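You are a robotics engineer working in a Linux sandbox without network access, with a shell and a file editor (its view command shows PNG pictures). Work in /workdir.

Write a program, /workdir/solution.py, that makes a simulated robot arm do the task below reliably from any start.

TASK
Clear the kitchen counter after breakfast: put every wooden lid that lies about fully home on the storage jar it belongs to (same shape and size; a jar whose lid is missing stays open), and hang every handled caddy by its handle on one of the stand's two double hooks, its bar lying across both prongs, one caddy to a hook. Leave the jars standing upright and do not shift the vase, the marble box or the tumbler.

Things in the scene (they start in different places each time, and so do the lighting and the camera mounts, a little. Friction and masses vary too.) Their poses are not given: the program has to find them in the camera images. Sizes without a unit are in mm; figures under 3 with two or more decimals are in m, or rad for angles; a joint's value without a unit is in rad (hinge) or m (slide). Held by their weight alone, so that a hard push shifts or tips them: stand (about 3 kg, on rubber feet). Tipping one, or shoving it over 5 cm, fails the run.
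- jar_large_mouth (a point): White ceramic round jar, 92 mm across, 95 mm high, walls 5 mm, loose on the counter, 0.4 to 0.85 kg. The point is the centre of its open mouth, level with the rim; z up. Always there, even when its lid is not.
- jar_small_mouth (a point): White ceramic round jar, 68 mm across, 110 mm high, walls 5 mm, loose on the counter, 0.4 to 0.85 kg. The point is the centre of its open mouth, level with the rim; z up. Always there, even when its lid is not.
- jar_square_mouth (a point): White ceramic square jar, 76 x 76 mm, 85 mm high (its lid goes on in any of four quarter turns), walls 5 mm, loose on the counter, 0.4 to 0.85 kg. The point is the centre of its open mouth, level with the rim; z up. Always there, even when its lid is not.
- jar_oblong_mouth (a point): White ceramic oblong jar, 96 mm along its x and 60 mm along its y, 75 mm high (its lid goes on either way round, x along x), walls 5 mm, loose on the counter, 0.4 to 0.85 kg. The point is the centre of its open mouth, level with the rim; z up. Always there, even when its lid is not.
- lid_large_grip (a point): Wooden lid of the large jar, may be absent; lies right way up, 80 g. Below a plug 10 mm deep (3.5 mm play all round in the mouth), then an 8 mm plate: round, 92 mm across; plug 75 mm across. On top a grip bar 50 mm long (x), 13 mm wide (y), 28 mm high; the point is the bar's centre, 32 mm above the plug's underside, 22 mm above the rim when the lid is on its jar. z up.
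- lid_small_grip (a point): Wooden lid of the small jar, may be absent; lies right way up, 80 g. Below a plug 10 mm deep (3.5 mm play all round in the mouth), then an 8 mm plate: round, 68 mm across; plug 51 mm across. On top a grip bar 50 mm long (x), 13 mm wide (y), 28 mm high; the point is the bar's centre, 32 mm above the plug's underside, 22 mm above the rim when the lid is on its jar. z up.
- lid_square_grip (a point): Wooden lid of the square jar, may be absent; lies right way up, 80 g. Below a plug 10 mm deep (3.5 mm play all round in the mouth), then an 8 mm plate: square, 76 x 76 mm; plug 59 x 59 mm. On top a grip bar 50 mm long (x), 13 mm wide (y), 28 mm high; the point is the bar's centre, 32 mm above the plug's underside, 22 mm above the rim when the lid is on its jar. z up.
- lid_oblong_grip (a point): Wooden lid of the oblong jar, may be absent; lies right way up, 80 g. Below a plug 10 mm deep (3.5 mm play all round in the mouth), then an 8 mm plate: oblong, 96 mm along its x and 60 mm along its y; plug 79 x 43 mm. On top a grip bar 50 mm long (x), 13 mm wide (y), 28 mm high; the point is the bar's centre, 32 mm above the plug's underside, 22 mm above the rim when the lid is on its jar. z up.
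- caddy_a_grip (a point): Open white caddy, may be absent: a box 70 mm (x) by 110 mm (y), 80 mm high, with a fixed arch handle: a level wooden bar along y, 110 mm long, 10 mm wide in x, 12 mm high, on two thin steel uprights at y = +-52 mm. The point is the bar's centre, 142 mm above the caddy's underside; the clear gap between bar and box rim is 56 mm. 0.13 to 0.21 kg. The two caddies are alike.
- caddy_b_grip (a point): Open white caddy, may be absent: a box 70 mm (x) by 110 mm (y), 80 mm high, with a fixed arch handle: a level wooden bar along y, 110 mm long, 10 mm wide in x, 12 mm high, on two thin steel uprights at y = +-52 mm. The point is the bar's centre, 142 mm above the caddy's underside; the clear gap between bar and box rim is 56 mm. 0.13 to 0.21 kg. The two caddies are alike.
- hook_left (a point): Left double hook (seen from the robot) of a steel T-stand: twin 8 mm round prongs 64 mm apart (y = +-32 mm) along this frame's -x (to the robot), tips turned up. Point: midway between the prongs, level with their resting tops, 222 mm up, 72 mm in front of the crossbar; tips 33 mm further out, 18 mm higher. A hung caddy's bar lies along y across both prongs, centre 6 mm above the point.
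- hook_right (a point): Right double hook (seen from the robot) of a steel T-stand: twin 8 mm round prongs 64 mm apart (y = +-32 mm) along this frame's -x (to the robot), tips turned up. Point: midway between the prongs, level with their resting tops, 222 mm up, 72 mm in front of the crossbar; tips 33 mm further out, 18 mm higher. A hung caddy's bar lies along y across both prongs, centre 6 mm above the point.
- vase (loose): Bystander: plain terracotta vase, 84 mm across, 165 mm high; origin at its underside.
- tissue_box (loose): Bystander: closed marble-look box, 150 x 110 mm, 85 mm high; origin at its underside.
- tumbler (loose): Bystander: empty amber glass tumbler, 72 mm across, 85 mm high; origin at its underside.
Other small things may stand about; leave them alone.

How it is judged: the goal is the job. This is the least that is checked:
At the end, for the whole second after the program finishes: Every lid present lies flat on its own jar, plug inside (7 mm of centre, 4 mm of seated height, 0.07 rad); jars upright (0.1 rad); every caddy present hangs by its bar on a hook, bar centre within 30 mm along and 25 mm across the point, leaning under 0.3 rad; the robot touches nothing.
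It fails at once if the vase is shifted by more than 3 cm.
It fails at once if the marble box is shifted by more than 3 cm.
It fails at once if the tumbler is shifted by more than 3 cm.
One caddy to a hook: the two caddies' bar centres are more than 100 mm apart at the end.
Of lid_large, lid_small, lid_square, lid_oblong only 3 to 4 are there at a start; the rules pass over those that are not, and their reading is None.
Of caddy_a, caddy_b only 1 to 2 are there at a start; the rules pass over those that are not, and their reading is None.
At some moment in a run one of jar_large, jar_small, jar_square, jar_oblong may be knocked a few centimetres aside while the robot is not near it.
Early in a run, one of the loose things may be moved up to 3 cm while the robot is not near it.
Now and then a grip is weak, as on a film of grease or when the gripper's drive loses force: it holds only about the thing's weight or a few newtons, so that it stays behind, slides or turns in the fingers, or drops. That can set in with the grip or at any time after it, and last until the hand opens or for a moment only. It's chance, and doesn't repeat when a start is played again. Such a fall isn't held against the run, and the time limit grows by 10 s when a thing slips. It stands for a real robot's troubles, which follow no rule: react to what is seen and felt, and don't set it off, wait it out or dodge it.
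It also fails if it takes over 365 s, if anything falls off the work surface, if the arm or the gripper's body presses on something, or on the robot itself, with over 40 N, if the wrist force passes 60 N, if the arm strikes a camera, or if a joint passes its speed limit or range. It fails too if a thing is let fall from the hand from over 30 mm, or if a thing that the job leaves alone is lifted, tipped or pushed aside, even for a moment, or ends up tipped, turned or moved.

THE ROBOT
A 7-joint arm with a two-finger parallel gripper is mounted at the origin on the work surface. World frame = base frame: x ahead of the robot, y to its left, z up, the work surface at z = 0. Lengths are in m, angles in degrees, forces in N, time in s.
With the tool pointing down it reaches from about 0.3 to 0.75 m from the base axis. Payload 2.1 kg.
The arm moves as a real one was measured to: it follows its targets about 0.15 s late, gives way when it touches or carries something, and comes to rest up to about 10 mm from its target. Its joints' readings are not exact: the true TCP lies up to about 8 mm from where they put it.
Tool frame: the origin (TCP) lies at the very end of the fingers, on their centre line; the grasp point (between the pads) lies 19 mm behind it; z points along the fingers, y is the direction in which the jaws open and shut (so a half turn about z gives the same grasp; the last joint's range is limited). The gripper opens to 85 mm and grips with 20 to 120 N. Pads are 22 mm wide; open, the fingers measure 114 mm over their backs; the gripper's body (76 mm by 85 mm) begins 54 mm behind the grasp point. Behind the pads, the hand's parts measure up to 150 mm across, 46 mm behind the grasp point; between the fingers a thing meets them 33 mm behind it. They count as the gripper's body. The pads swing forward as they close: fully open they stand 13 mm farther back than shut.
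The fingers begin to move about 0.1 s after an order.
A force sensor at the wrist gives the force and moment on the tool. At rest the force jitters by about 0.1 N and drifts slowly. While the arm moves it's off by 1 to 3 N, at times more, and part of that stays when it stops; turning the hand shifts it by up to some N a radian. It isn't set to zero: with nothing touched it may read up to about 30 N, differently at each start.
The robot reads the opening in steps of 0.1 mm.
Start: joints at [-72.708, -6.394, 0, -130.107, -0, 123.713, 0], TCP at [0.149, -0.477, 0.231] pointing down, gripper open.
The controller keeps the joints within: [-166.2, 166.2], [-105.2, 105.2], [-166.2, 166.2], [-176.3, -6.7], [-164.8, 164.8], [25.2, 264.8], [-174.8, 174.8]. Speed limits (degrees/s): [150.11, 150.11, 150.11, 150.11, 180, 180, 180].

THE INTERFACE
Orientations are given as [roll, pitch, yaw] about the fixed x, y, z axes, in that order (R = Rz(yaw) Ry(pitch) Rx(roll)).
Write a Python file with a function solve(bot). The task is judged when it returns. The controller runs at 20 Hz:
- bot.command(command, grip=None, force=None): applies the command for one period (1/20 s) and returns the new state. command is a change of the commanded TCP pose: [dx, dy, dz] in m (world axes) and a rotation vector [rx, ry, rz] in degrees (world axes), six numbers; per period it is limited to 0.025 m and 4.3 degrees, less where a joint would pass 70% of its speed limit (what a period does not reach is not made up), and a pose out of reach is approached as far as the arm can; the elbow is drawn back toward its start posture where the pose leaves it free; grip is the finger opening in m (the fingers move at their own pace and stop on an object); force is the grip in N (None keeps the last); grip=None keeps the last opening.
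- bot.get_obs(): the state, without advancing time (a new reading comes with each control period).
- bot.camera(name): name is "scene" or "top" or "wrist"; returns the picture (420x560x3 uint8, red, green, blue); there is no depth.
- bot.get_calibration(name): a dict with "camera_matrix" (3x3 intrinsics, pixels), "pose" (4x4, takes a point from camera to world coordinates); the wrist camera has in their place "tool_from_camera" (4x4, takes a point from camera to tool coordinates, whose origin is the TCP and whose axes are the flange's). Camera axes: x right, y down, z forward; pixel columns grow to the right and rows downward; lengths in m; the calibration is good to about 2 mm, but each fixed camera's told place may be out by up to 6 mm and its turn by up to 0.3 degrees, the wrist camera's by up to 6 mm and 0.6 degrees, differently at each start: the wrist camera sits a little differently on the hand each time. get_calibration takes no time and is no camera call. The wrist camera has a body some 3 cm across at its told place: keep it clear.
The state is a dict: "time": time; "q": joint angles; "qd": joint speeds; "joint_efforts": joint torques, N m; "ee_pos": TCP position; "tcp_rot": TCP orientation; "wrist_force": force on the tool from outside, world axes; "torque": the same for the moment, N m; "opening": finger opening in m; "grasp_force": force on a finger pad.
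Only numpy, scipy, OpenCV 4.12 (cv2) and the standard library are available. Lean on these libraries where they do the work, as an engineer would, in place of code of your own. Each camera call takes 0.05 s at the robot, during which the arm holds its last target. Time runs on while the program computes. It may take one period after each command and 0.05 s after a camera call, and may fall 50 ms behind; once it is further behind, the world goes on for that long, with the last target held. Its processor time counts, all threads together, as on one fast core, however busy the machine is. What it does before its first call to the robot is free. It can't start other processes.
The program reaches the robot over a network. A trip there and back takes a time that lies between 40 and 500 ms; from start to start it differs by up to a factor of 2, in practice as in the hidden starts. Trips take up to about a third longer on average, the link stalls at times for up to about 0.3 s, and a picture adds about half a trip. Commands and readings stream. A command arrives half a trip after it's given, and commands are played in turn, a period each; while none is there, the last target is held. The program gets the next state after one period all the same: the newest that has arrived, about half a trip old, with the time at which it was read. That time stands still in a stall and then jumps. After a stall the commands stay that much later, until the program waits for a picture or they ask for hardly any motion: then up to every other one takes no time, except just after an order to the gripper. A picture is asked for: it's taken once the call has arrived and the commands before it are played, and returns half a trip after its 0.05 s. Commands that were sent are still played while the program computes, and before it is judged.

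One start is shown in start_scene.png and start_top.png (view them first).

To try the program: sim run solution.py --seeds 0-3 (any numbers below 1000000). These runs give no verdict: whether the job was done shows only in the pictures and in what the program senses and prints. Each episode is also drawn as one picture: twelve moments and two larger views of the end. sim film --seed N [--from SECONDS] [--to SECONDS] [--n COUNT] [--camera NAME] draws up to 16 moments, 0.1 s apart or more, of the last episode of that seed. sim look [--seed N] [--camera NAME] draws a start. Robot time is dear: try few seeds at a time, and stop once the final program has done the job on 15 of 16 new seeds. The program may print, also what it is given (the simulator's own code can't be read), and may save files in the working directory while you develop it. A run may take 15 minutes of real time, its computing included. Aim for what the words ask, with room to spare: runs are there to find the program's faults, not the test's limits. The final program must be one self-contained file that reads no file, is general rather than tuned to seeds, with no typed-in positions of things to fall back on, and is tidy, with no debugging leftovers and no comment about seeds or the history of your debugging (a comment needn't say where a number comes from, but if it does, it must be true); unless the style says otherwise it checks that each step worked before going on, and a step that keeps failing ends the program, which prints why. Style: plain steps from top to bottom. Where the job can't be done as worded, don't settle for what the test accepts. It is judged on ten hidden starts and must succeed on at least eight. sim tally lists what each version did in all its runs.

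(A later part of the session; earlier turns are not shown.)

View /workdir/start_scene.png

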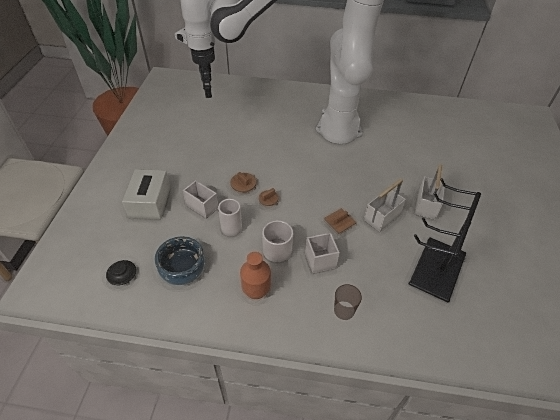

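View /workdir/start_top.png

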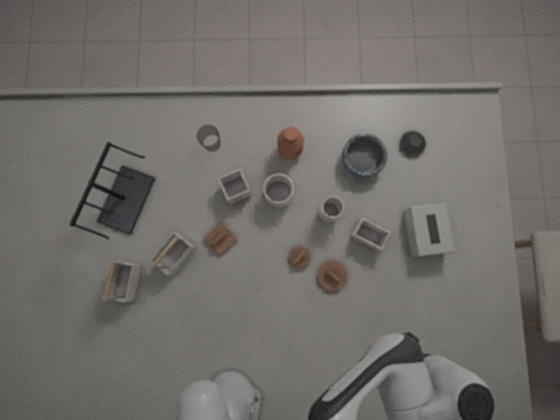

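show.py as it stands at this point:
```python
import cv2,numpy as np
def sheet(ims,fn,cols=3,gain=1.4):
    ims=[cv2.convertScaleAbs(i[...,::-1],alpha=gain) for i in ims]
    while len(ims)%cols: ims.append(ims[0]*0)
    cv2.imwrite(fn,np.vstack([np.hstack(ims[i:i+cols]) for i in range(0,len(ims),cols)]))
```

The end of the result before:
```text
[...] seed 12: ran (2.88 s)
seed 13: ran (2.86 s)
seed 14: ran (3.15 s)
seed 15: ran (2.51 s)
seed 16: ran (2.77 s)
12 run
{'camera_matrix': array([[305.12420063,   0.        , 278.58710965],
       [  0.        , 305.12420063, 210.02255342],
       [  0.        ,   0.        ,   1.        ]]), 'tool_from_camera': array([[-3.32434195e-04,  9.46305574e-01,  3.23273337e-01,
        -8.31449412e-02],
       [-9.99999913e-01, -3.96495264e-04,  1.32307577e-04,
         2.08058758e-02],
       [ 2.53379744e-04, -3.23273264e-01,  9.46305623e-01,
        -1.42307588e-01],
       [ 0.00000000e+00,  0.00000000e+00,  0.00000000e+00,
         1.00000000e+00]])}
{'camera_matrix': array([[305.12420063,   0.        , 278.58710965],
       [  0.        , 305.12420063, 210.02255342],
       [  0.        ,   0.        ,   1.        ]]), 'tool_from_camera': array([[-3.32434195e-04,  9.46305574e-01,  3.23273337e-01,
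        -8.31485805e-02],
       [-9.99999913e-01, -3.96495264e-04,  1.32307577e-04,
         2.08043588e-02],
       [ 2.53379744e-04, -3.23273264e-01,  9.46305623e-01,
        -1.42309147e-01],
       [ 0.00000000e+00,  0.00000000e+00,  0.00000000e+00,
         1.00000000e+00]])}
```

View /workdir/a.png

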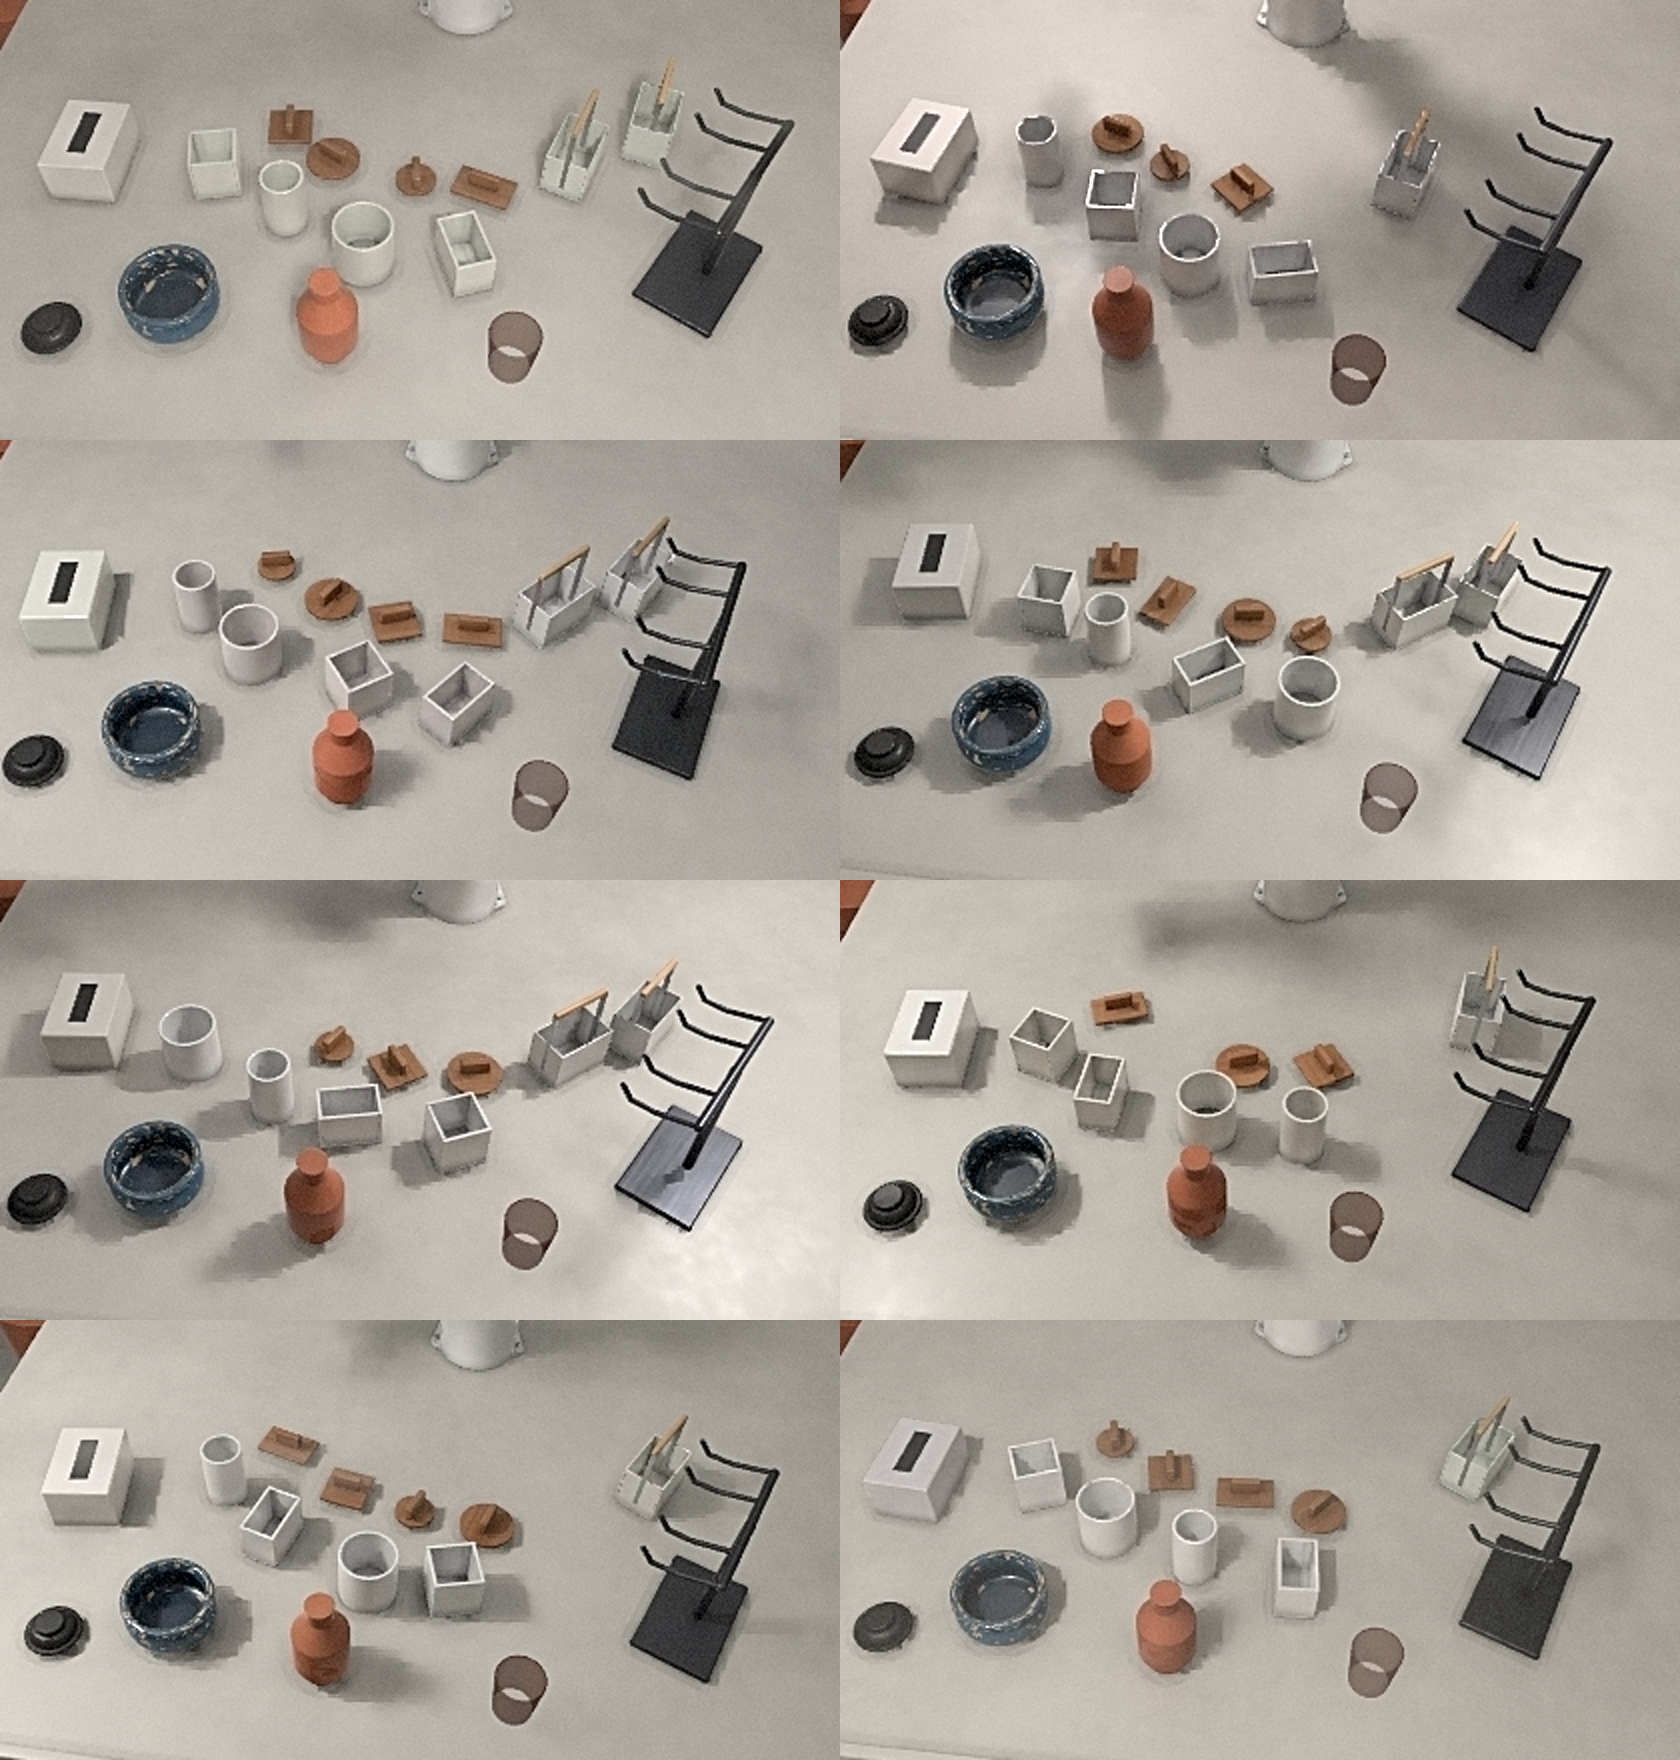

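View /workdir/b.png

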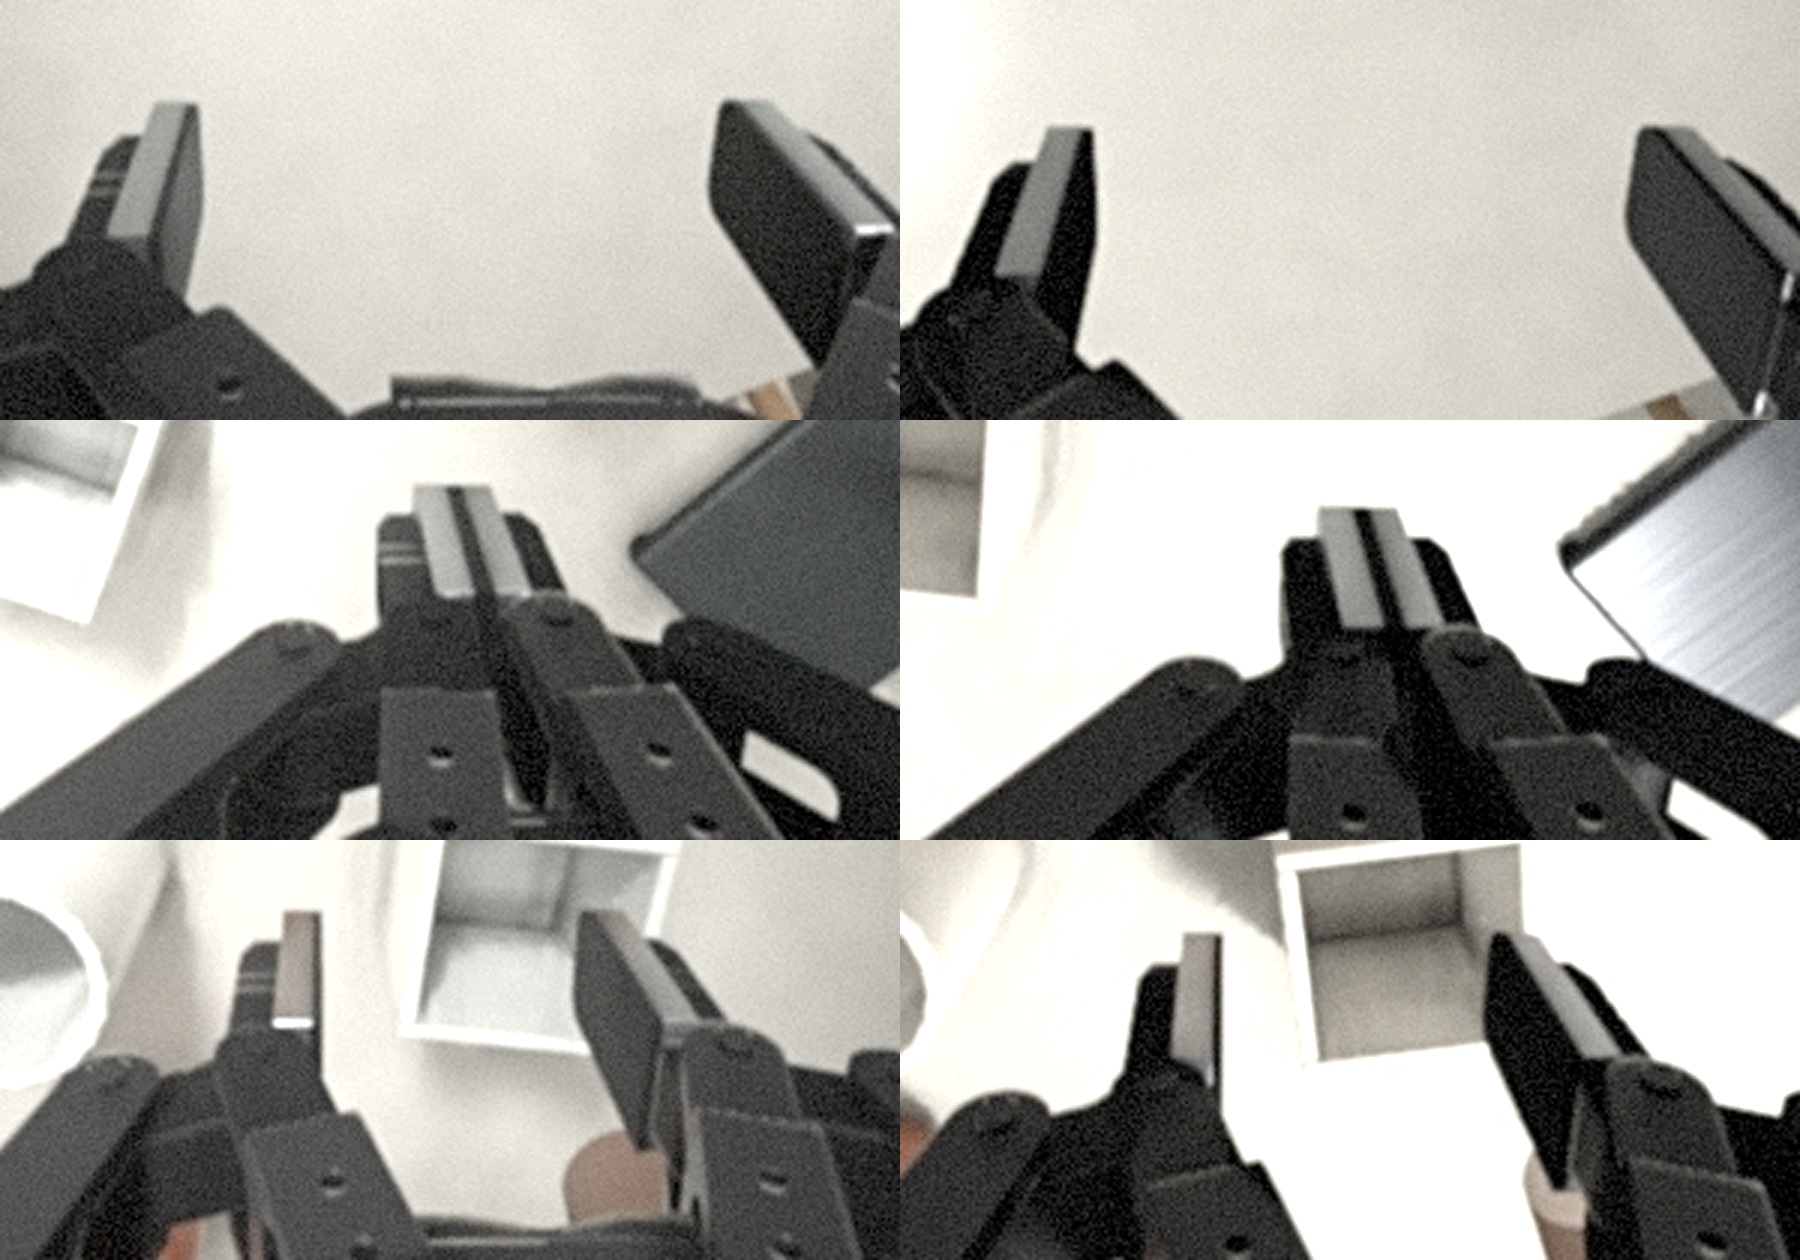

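```bash
cd /workdir; cat > vis.py <<'E'
"""Put the wooden lids on their jars and hang the caddies on the stand.

The fixed cameras tell roughly where things are. Each thing is then measured
with the wrist camera just before it is handled, by fitting its known shape to
the edges in the picture. Poses are 4x4 matrices, lengths in m, angles in rad.
"""
from collections import deque, namedtuple

import cv2
import numpy as np
from scipy.ndimage import map_coordinates
from scipy.spatial.transform import Rotation

cv2.setNumThreads(1)

# ------------------------------------------------------------------ the things

# turns: in how many ways the lid fits its jar (0: any way, it is round)
Kind = namedtuple("Kind", "name length width height turns")
KINDS = (Kind("large", 0.092, 0.092, 0.095, 0), Kind("small", 0.068, 0.068, 0.110, 0),
         Kind("square", 0.076, 0.076, 0.085, 4), Kind("oblong", 0.096, 0.060, 0.075, 2))
WALL = 0.005
PLAY = 0.0035
LID_Z = 0.032            # centre of a lid's grip bar above its plug's underside
SEATED_Z = 0.022         # the same point above the rim, lid fully home
CADDY_Z = 0.142          # centre of a caddy's bar above its underside
CADDY_RIM_Z = 0.080
HOOK_Z = 0.222
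HOOK_Y = 0.080           # each hook's distance from the middle of the stand
PRONG_RADIUS = 0.004
UP = np.array([0.0, 0.0, 1.0])


class StepFailed(Exception):
    """A step did not have the effect it should have had."""


# -------------------------------------------------------------------- geometry

def pose(position, yaw=0.0):
    T = np.eye(4)
    T[:2, :2] = [[np.cos(yaw), -np.sin(yaw)], [np.sin(yaw), np.cos(yaw)]]
    T[:3, 3] = position
    return T


def moved(T, shift=(0, 0, 0), turn=(0, 0, 0)):
    """T shifted, and turned about its own origin, both in world axes."""
    T = T.copy()
    T[:3, :3] = cv2.Rodrigues(np.array(turn, float))[0] @ T[:3, :3]
    T[:3, 3] += shift
    return T


def difference(A, B):
    """Shift and rotation vector that take pose B to pose A."""
    return np.r_[A[:3, 3] - B[:3, 3], Rotation.from_matrix(A[:3, :3] @ B[:3, :3].T).as_rotvec()]


def apply(T, points):
    return np.asarray(points) @ T[:3, :3].T + T[:3, 3]


def yaw_of(T):
    return np.arctan2(T[1, 0], T[0, 0])


def tilt_of(T):
    return np.arccos(np.clip(T[2, 2], -1, 1))


def bearing(T):
    return np.arctan2(T[1, 3], T[0, 3])


def apart(A, B):
    return np.linalg.norm(A[:2, 3] - B[:2, 3])


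def wrap(angle, period=2 * np.pi):
    return (angle + period / 2) % period - period / 2


def unit(v):
    return v / (np.linalg.norm(v, axis=-1, keepdims=True) + 1e-12)


def box(xs, ys, zs):
    return np.array([(x, y, z) for x in xs for y in ys for z in zs])


def outline(length, width, is_round, z=0.0, count=48):
    """Points round a level circle or rectangle, and their outward normals."""
    if is_round:
        a = np.arange(count) * 2 * np.pi / count
        normals = np.c_[np.cos(a), np.sin(a), 0 * a]
        return normals * length / 2 + z * UP, normals
    normals = np.repeat([(1.0, 0, 0), (0, 1, 0), (-1, 0, 0), (0, -1, 0)], count // 4, axis=0)
    along = np.tile(np.linspace(-0.88, 0.88, count // 4), 4)[:, None]
    return (normals + along * np.cross(UP, normals)) * (length / 2, width / 2, 0) + z * UP, normals


def slab(kind, inset, zs):
    a, b = kind.length / 2 - inset, kind.width / 2 - inset
    if kind.turns:
        return box((-a, a), (-b, b), zs)
    return np.vstack([outline(2 * a, 2 * b, True, z, 36)[0] for z in zs])


GRIP_BAR = box((-0.025, 0.025), (-0.0065, 0.0065), (-0.014, 0.014))
CADDY_BAR = box((-0.005, 0.005), (-0.055, 0.055), (-0.006, 0.006))
# The stand's frame lies midway between its two hook points.
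PRONGS = [np.linspace((-0.005, y, -PRONG_RADIUS), (0.058, y, -PRONG_RADIUS), 10)
          for y in (-HOOK_Y - 0.032, -HOOK_Y + 0.032, HOOK_Y - 0.032, HOOK_Y + 0.032)]
CROSSBAR = np.linspace((0.072, -0.105, -PRONG_RADIUS), (0.072, 0.105, -PRONG_RADIUS), 24)


def lid_parts(kind):
    return [slab(kind, 0, (-0.022, -0.014)), GRIP_BAR, slab(kind, WALL + PLAY, (-LID_Z, -0.022))]


def fingertip_z(opening):
    """The fingertips' place along the tool axis: they swing back as they open."""
    return np.interp(opening, (0, 0.02, 0.045, 0.065, 0.085), (0, -0.0007, -0.003, -0.007, -0.013))


# -------------------------------------------------------------------- pictures

class View:
    """A picture, the camera's pose, and the maps that things are looked for in."""

    def __init__(self, picture, matrix, camera):
        self.matrix, self.camera = matrix, camera
        rgb = cv2.GaussianBlur(np.float32(picture), (0, 0), 0.7)
        some = rgb[::6, ::6].reshape(-1, 3)
        grey = some[(np.ptp(some, axis=1) < 0.22 * some.max(axis=1))
                    & (some[:, 1] > 0.6 * np.percentile(some[:, 1], 90))]
        r, g, b = cv2.split(rgb / np.median(grey if len(grey) else some, axis=0))
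        self.light = (r + g + b) / 3
        self.dark = -self.light
        self.warm = r - b
        self.wood = np.float32((r - b > 0.27 * r + 0.02) & (g - b > 0.24 * (r - b)))
        self.clear = np.ones_like(r)      # 0 where something hides the scene

    def project(self, points):
        p = (points - self.camera[:3, 3]) @ self.camera[:3, :3] @ self.matrix.T
        return p[..., :2] / np.maximum(p[..., 2:], 1e-3)

    def on_plane(self, pixel, z):
        ray = self.camera[:3, :3] @ np.linalg.solve(self.matrix, (*pixel, 1.0))
        return self.camera[:3, 3] + ray * (z - self.camera[2, 3]) / ray[2]

    def sample(self, name, pixels):
        return map_coordinates(getattr(self, name), (pixels[..., 1], pixels[..., 0]), order=1,
                               mode="constant" if name == "clear" else "nearest")

    def mask(self, T, parts):
        """The pixels that convex parts at pose T cover."""
        mask = np.zeros(self.light.shape, np.uint8)
        for part in parts:
            corners = np.int32(np.round(self.project(apply(T, part)) * 8))
            cv2.fillConvexPoly(mask, cv2.convexHull(corners), 1, shift=3)
        return mask

    def hide(self, T, parts):
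        self.clear[cv2.dilate(self.mask(T, parts), np.ones((5, 5))) > 0] = 0

    def plan(self, name, z, corner, shape, cell):
        """A map redrawn on the level plane at height z: rows along x, columns along y."""
        grid = np.array([[0, cell, corner[0]], [cell, 0, corner[1]], [0, 0, z]])
        grid[:, 2] -= self.camera[:3, 3]
        return cv2.warpPerspective(getattr(self, name), self.matrix @ self.camera[:3, :3].T @ grid,
                                   shape[::-1], flags=cv2.INTER_LINEAR | cv2.WARP_INVERSE_MAP)


# ------------------------------------------- rough search for thin level shapes

# Points on the centre line of a thin stripe that stands out in one of a view's maps.
Stripe = namedtuple("Stripe", "map z points normals half_width contrast")
WORK_AREA = ((0.10, -0.65), (0.85, 0.70))


def around(T, reach):
    return T[:2, 3] - reach, T[:2, 3] + reach


def stripe_scores(view, stripe, corner, shape, cell, yaws):
    pad = int(np.linalg.norm(stripe.points[:, :2], axis=1).max() / cell) + 2
    size = (shape[0] + 2 * pad, shape[1] + 2 * pad)
    corner = corner - pad * cell
    middle = view.plan(stripe.map, stripe.z, corner, size, cell)
    clear = view.plan("clear", stripe.z, corner, size, cell)
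    ridges = []
    for angle in np.arange(8) * np.pi / 8:
        step = stripe.half_width * np.array([np.cos(angle), np.sin(angle)])
        a, b = (np.tanh((middle - view.plan(stripe.map, stripe.z, corner + s, size, cell))
                        / stripe.contrast) for s in (step, -step))
        ridges.append(clear * (a + b + 2 * np.minimum(a, b)) / 4)
    scores = np.zeros((len(yaws), *shape), np.float32)
    facing = np.arctan2(stripe.normals[:, 1], stripe.normals[:, 0])
    for score, yaw in zip(scores, yaws):
        cells = np.round(apply(pose((0, 0, 0), yaw), stripe.points)[:, :2] / cell).astype(int) + pad
        for (i, j), k in zip(cells, np.round((facing + yaw) * 8 / np.pi).astype(int) % 8):
            score += ridges[k][i:i + shape[0], j:j + shape[1]]
    return scores / len(stripe.points)


def search(views, stripes, z, period, area, count=1, cell=0.003):
    """The best places for a shape, as (score up to 1, pose). Views may disagree a little."""
    corner = np.array(area[0])
    shape = tuple(int(n) for n in (np.array(area[1]) - corner) / cell)
    yaws = np.arange(0, period - 1e-6, np.radians(5)) if period else [0.0]
    total = np.zeros((len(yaws), *shape), np.float32)
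    for view in views:
        scores = sum(stripe_scores(view, s, corner, shape, cell, yaws) for s in stripes)
        for layer, score in zip(total, scores):
            if len(views) > 1:
                score = cv2.blur(cv2.dilate(score, np.ones((5, 5))), (3, 3))
            layer += score / (len(views) * len(stripes))
    found = []
    for _ in range(count):
        k, i, j = np.unravel_index(total.argmax(), total.shape)
        found.append((float(total[k, i, j]), pose((*(corner + cell * np.array([i, j])), z), yaws[k])))
        n = int(0.055 / cell)
        total[:, max(i - n, 0):i + n, max(j - n, 0):j + n] = -1
    return found


def search_jar(views, kind, area, count=1, cell=0.003):
    rim = Stripe("light", kind.height,
                 *outline(kind.length - WALL, kind.width - WALL, not kind.turns, count=32), 0.006, 0.06)
    return search(views, [rim], kind.height, kind.turns and 2 * np.pi / kind.turns, area, count, cell)


def search_caddies(views, area, count=1, z=CADDY_Z):
    bar = Stripe("warm", z, np.linspace((0, -0.05, 0), (0, 0.05, 0), 14),
                 np.tile((1.0, 0, 0), (14, 1)), 0.012, 0.2)
    rim = Stripe("light", z - CADDY_Z + CADDY_RIM_Z, *outline(0.067, 0.107, False, count=24), 0.005, 0.08)
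    return search(views, [bar, rim], z, np.pi, area, count)


def search_stand(views, area):
    rods = Stripe("dark", HOOK_Z - PRONG_RADIUS, np.vstack([*PRONGS, CROSSBAR])[::2],
                  np.repeat([(0, 1.0, 0), (1.0, 0, 0)], (20, 12), axis=0), 0.012, 0.2)
    return search(views, [rods], HOOK_Z, 2 * np.pi, area, cell=0.004)[0]


# ---------------------------------------------------------- fine fit to edges
# An edge model takes a view and a pose. It gives a map's name, points in the
# thing's frame, and for each the picture direction in which that map falls.

def picture_normals(view, T, points, normals):
    tangent = np.cross(normals, UP)
    here = view.project(apply(T, points))
    along = unit(view.project(apply(T, points + 1e-3 * tangent)) - here)
    across = np.c_[along[:, 1], -along[:, 0]]
    outward = view.project(apply(T, points + 1e-3 * normals)) - here
    return across * np.sign(np.sum(across * outward, axis=1))[:, None]


def rim_edges(kind):
    outer, normals = outline(kind.length, kind.width, not kind.turns)
    inner, _ = outline(kind.length - 2 * WALL, kind.width - 2 * WALL, not kind.turns)
    points, normals = np.vstack([outer, inner]), np.vstack([normals, -normals])
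    return lambda view, T: ("light", points, picture_normals(view, T, points, normals))


def stand_edges(view, T):
    eye = apply(np.linalg.inv(T), view.camera[:3, 3])
    points, normals = [], []
    for rod, radius in [(prong, PRONG_RADIUS) for prong in PRONGS] + [(CROSSBAR, 0.007)]:
        side = unit(np.cross(rod[-1] - rod[0], rod - eye))
        points += [rod + radius * side, rod - radius * side]
        normals += [side, -side]
    points, normals = np.vstack(points), np.vstack(normals)
    return "dark", points, picture_normals(view, T, points, normals)


def silhouette_edges(parts, name="warm", spacing=4.0):
    def edges(view, T):
        hulls = []
        for part in parts:
            pixels = view.project(apply(T, part))
            order = cv2.convexHull(np.float32(pixels), returnPoints=False)[:, 0]
            order = np.r_[order, order[0]]
            sides = np.diff(pixels[order], axis=0)
            hulls.append((part[order], pixels[order[:-1]], sides, unit(np.c_[sides[:, 1], -sides[:, 0]])))
        points, normals = [], []
        for corners, _, sides, outward in hulls:
            run = np.r_[0, np.cumsum(np.linalg.norm(sides, axis=1))]
            at = np.arange(spacing / 2, run[-1], max(spacing, run[-1] / 120))
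            on_hull = np.column_stack([np.interp(at, run, c) for c in corners.T])
            pixels = view.project(apply(T, on_hull))
            keep = np.ones(len(at), bool)
            for other, starts, _, faces in hulls:
                if other is not corners:
                    keep &= (pixels @ faces.T - np.sum(starts * faces, axis=1)).max(axis=1) > 0.5
            points.append(on_hull[keep])
            normals.append(outward[np.searchsorted(run, at) - 1][keep])
        return name, np.vstack(points), np.vstack(normals)
    return edges


def edge_offsets(view, name, pixels, normals, reach):
    """How far along each normal the map falls most steeply, and how far to trust that."""
    steps = np.arange(-reach - 1, reach + 1.1, 0.5)
    lines = pixels[:, None] + steps[:, None] * normals[:, None]
    profile = view.sample(name, lines)
    fall, steps = profile[:, :-2] - profile[:, 2:], steps[1:-1]
    best = np.argmax((fall * (1 - 0.5 * (steps / reach) ** 2))[:, 1:-1], axis=1) + 1
    a, b, c = (fall[np.arange(len(best)), best + k] for k in (-1, 0, 1))
    offset = steps[best] + 0.25 * np.clip((a - c) / np.minimum(a - 2 * b + c, -1e-6), -1, 1)
    visible = view.sample("clear", lines[:, [0, len(steps) // 2, -1]]).min(axis=1) > 0.99
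    return offset, np.clip((b - 0.006) / 0.025, 0, 1) * (b >= np.maximum(a, c)) * visible, visible


# support: share of the visible model edges that lie on an edge in the picture
Fit = namedtuple("Fit", "pose support")
# How far a fit may be expected to move: x, y, z, then turns about them.
LEVEL = (0.02, 0.02, 0.006, 1e-5, 1e-5, 0.2)
FREE = (0.02, 0.02, 0.02, 0.2, 0.2, 0.2)


def fit(views, edges, start, freedom=LEVEL, reaches=(8, 6, 4, 3, 2, 2)):
    """Move a model from its start pose onto the edges in the pictures."""
    T, prior = start, 1 / np.square(freedom)
    for reach in reaches:
        H, g = np.diag(prior), -prior * difference(T, start)
        matched = seen = 0
        for view in views:
            name, points, normals = edges(view, T)
            points = apply(T, points)
            pixels = view.project(points)
            offset, weight, visible = edge_offsets(view, name, pixels, normals, reach)
            J = np.column_stack([np.sum((view.project(points + 1e-4 * axis) - pixels) * normals, axis=1)
                                 for axis in np.eye(3)]) / 1e-4
            J = np.c_[J, np.cross(points - T[:3, 3], J)]
            matched += np.sum((weight > 0.15) & (np.abs(offset) < 1.3))
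            seen += visible.sum()
            weight = weight / (1 + (offset / (0.35 * reach)) ** 2)
            H, g = H + J.T * weight @ J, g + J.T @ (weight * offset)
        step = np.linalg.solve(H, g)
        T = moved(T, step[:3], step[3:])
    return Fit(T, matched / max(seen, 20))
E
cat > t1.py <<'E'
from vis import *
from show import *
import pickle,glob,time
np.set_printoptions(precision=3,suppress=True,linewidth=200)
def fixed(D): return [View(np.mean(D[n][1],axis=0),D[n][0]['camera_matrix'],D[n][0]['pose']) for n in ('top','scene')]
def dots(im,v,P,c,s=1):
    for u in v.project(P): cv2.circle(im,tuple(int(x) for x in np.round((u+.5)*s-.5)),1 if s>1 else 0,c,-1)
f3=lambda s,T:'%.2f(r%.2f a%.0f y%.0f)'%(s,np.hypot(*T[:2,3]),np.degrees(bearing(T)),np.degrees(yaw_of(T)))
if __name__=='__main__':
  L=[]
  for f in sorted(glob.glob('d/p*.pkl')):
    D=pickle.load(open(f,'rb'));V=fixed(D);t=time.time()
    ims=[cv2.resize(D[n][1][0],None,fx=2,fy=2) for n in('top','scene')]
    print(f)
    for k in KINDS:
        r=search_jar(V,k,WORK_AREA,2);print('  ',k.name,f3(*r[0]),'%.2f'%r[1][0],end='')
        for im,v in zip(ims,V):dots(im,v,apply(r[0][1],outline(k.length,k.width,not k.turns,count=16)[0]),(255,0,0),2)
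    r=search_caddies(V,WORK_AREA,3);print('\n   caddy',[f3(*x) for x in r],end='')
    s=search_stand(V,WORK_AREA);print(' stand',f3(*s),'%.2f'%(time.time()-t))
    for im,v in zip(ims,V):
        dots(im,v,apply(s[1],np.vstack([*PRONGS,CROSSBAR])),(0,255,0),2)
        im[cv2.resize(v.wood,None,fx=2,fy=2)>.5,2]=255
    L+=[ims[0][180:660,60:900],ims[1][220:700,200:1040]]
  sheet(L[:8],'a.png',2)
E
python3 t1.py
```

View /workdir/a.png

```text
d/p0_33486.pkl
   large 0.82(r0.64 a-14 y0) 0.15   small 0.66(r0.61 a-27 y0) 0.12   square 0.65(r0.62 a-41 y15) 0.36   oblong 0.76(r0.62 a0 y20) 0.27
   caddy ['0.44(r0.46 a43 y70)', '0.38(r0.45 a23 y70)', '0.19(r0.49 a37 y70)'] stand 0.50(r0.64 a28 y55) 1.26
d/p0_34502.pkl
   large 0.78(r0.64 a-14 y0) 0.18   small 0.48(r0.62 a-43 y0) 0.11   square 0.60(r0.61 a-28 y5) 0.27   oblong 0.57(r0.63 a-1 y105) 0.31
   caddy ['0.38(r0.45 a24 y70)', '0.18(r0.40 a30 y70)', '0.14(r0.49 a19 y70)'] stand 0.43(r0.63 a29 y60) 1.11
d/p0_34548.pkl
   large 0.73(r0.64 a-29 y0) 0.12   small 0.64(r0.63 a-41 y0) 0.11   square 0.75(r0.62 a-13 y35) 0.30   oblong 0.72(r0.63 a1 y140) 0.29
   caddy ['0.45(r0.45 a22 y45)', '0.40(r0.47 a42 y55)', '0.15(r0.49 a35 y55)'] stand 0.51(r0.64 a27 y70) 1.30
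d/p0_34801.pkl
   large 0.81(r0.63 a1 y0) 0.13   small 0.79(r0.61 a-29 y0) 0.12   square 0.69(r0.63 a-41 y85) 0.26   oblong 0.80(r0.61 a-13 y125) 0.30
   caddy ['0.40(r0.46 a24 y35)', '0.26(r0.47 a44 y65)', '0.14(r0.49 a37 y60)'] stand 0.45(r0.63 a29 y65) 1.33
d/p0_34843.pkl
   large 0.78(r0.64 a-41 y0) 0.15   small 0.78(r0.63 a-26 y0) 0.18   square 0.82(r0.61 a1 y25) 0.31   oblong 0.70(r0.61 a-14 y100) 0.36
   caddy ['0.37(r0.46 a25 y40)', '0.24(r0.47 a44 y55)', '0.12(r0.76 a26 y55)'] stand 0.50(r0.65 a28 y60) 1.41
d/p0_34897.pkl
   large 0.63(r0.61 a-14 y0) 0.16   small 0.61(r0.62 a0 y0) 0.12   square 0.63(r0.64 a-42 y70) 0.27   oblong 0.60(r0.64 a-29 y175) 0.30
   caddy ['0.35(r0.46 a42 y75)', '0.16(r0.49 a36 y75)', '0.13(r0.43 a48 y75)'] stand 0.53(r0.63 a26 y60) 1.32
d/p0_35765.pkl
   large 0.83(r0.64 a-13 y0) 0.15   small 0.56(r0.62 a-41 y0) 0.14   square 0.79(r0.62 a-1 y15) 0.35   oblong 0.78(r0.63 a-29 y160) 0.33
   caddy ['0.37(r0.48 a41 y60)', '0.16(r0.46 a49 y60)', '0.16(r0.61 a1 y15)'] stand 0.45(r0.66 a28 y65) 1.28
d/p0_36922.pkl
   large 0.75(r0.63 a-28 y0) 0.09   small 0.73(r0.63 a-14 y0) 0.24   square 0.83(r0.64 a-41 y25) 0.37   oblong 0.77(r0.63 a1 y0) 0.37
   caddy ['0.35(r0.47 a42 y60)', '0.13(r0.65 a-40 y110)', '0.13(r0.49 a35 y60)'] stand 0.46(r0.65 a29 y65) 1.39
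d/p0_37001.pkl
   large 0.87(r0.62 a-15 y0) 0.11   small 0.73(r0.65 a-28 y0) 0.15   square 0.82(r0.63 a-2 y0) 0.29   oblong 0.77(r0.62 a-41 y150) 0.38
   caddy ['0.35(r0.47 a22 y30)', '0.16(r0.46 a30 y30)', '0.13(r0.62 a-3 y0)'] stand 0.49(r0.64 a28 y60) 0.86
d/p0_37235.pkl
   large 0.81(r0.63 a-40 y0) 0.12   small 0.84(r0.61 a-27 y0) 0.16   square 0.86(r0.64 a-12 y20) 0.30   oblong 0.81(r0.62 a-0 y150) 0.33
   caddy ['0.34(r0.46 a23 y75)', '0.22(r0.47 a44 y70)', '0.21(r0.51 a19 y75)'] stand 0.44(r0.63 a29 y70) 0.94
d/p0_37487.pkl
   large 0.84(r0.63 a-29 y0) 0.13   small 0.67(r0.62 a-12 y0) 0.12   square 0.77(r0.65 a-41 y30) 0.32   oblong 0.70(r0.63 a1 y155) 0.36
   caddy ['0.27(r0.48 a43 y65)', '0.14(r0.46 a50 y70)', '0.13(r0.74 a26 y65)'] stand 0.47(r0.63 a28 y65) 1.31
d/p0_37518.pkl
   large 0.59(r0.64 a-15 y0) 0.12   small 0.19(r0.64 a-27 y0) 0.10   square 0.76(r0.61 a1 y35) 0.30   oblong 0.43(r0.64 a-43 y100) 0.34
   caddy ['0.27(r0.46 a25 y70)', '0.13(r0.60 a3 y40)', '0.13(r0.50 a20 y70)'] stand 0.50(r0.65 a28 y55) 1.23
d/p0_68305.pkl
   large 0.69(r0.62 a-40 y0) 0.14   small 0.64(r0.63 a-15 y0) 0.12   square 0.74(r0.62 a-28 y15) 0.30   oblong 0.57(r0.62 a1 y160) 0.32
   caddy ['0.40(r0.47 a21 y50)', '0.14(r0.63 a-29 y15)', '0.13(r0.51 a15 y50)'] stand 0.43(r0.64 a29 y65) 1.22
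d/p0_74004.pkl
   large 0.58(r0.63 a-27 y0) 0.14   small 0.52(r0.63 a-42 y0) 0.18   square 0.67(r0.64 a-2 y0) 0.27   oblong 0.64(r0.63 a-13 y60) 0.35
   caddy ['0.40(r0.47 a24 y45)', '0.30(r0.46 a43 y65)', '0.15(r0.49 a37 y65)'] stand 0.41(r0.64 a29 y65) 1.25
d/p1_33912.pkl
   large 0.20(r0.64 a-42 y0) 0.14   small 0.21(r0.63 a-14 y0) 0.10   square 0.48(r0.62 a1 y80) 0.31   oblong 0.59(r0.63 a-29 y135) 0.24
   caddy ['0.31(r0.47 a22 y50)', '0.10(r0.62 a-29 y45)', '0.09(r0.51 a16 y55)'] stand 0.51(r0.63 a28 y60) 1.23
d/p1_36252.pkl
   large 0.81(r0.62 a-29 y0) 0.15   small 0.60(r0.64 a-15 y0) 0.12   square 0.71(r0.63 a0 y5) 0.25   oblong 0.59(r0.63 a-44 y165) 0.33
   caddy ['0.39(r0.46 a24 y40)', '0.35(r0.48 a42 y85)', '0.18(r0.52 a37 y85)'] stand 0.55(r0.63 a29 y55) 1.24
```

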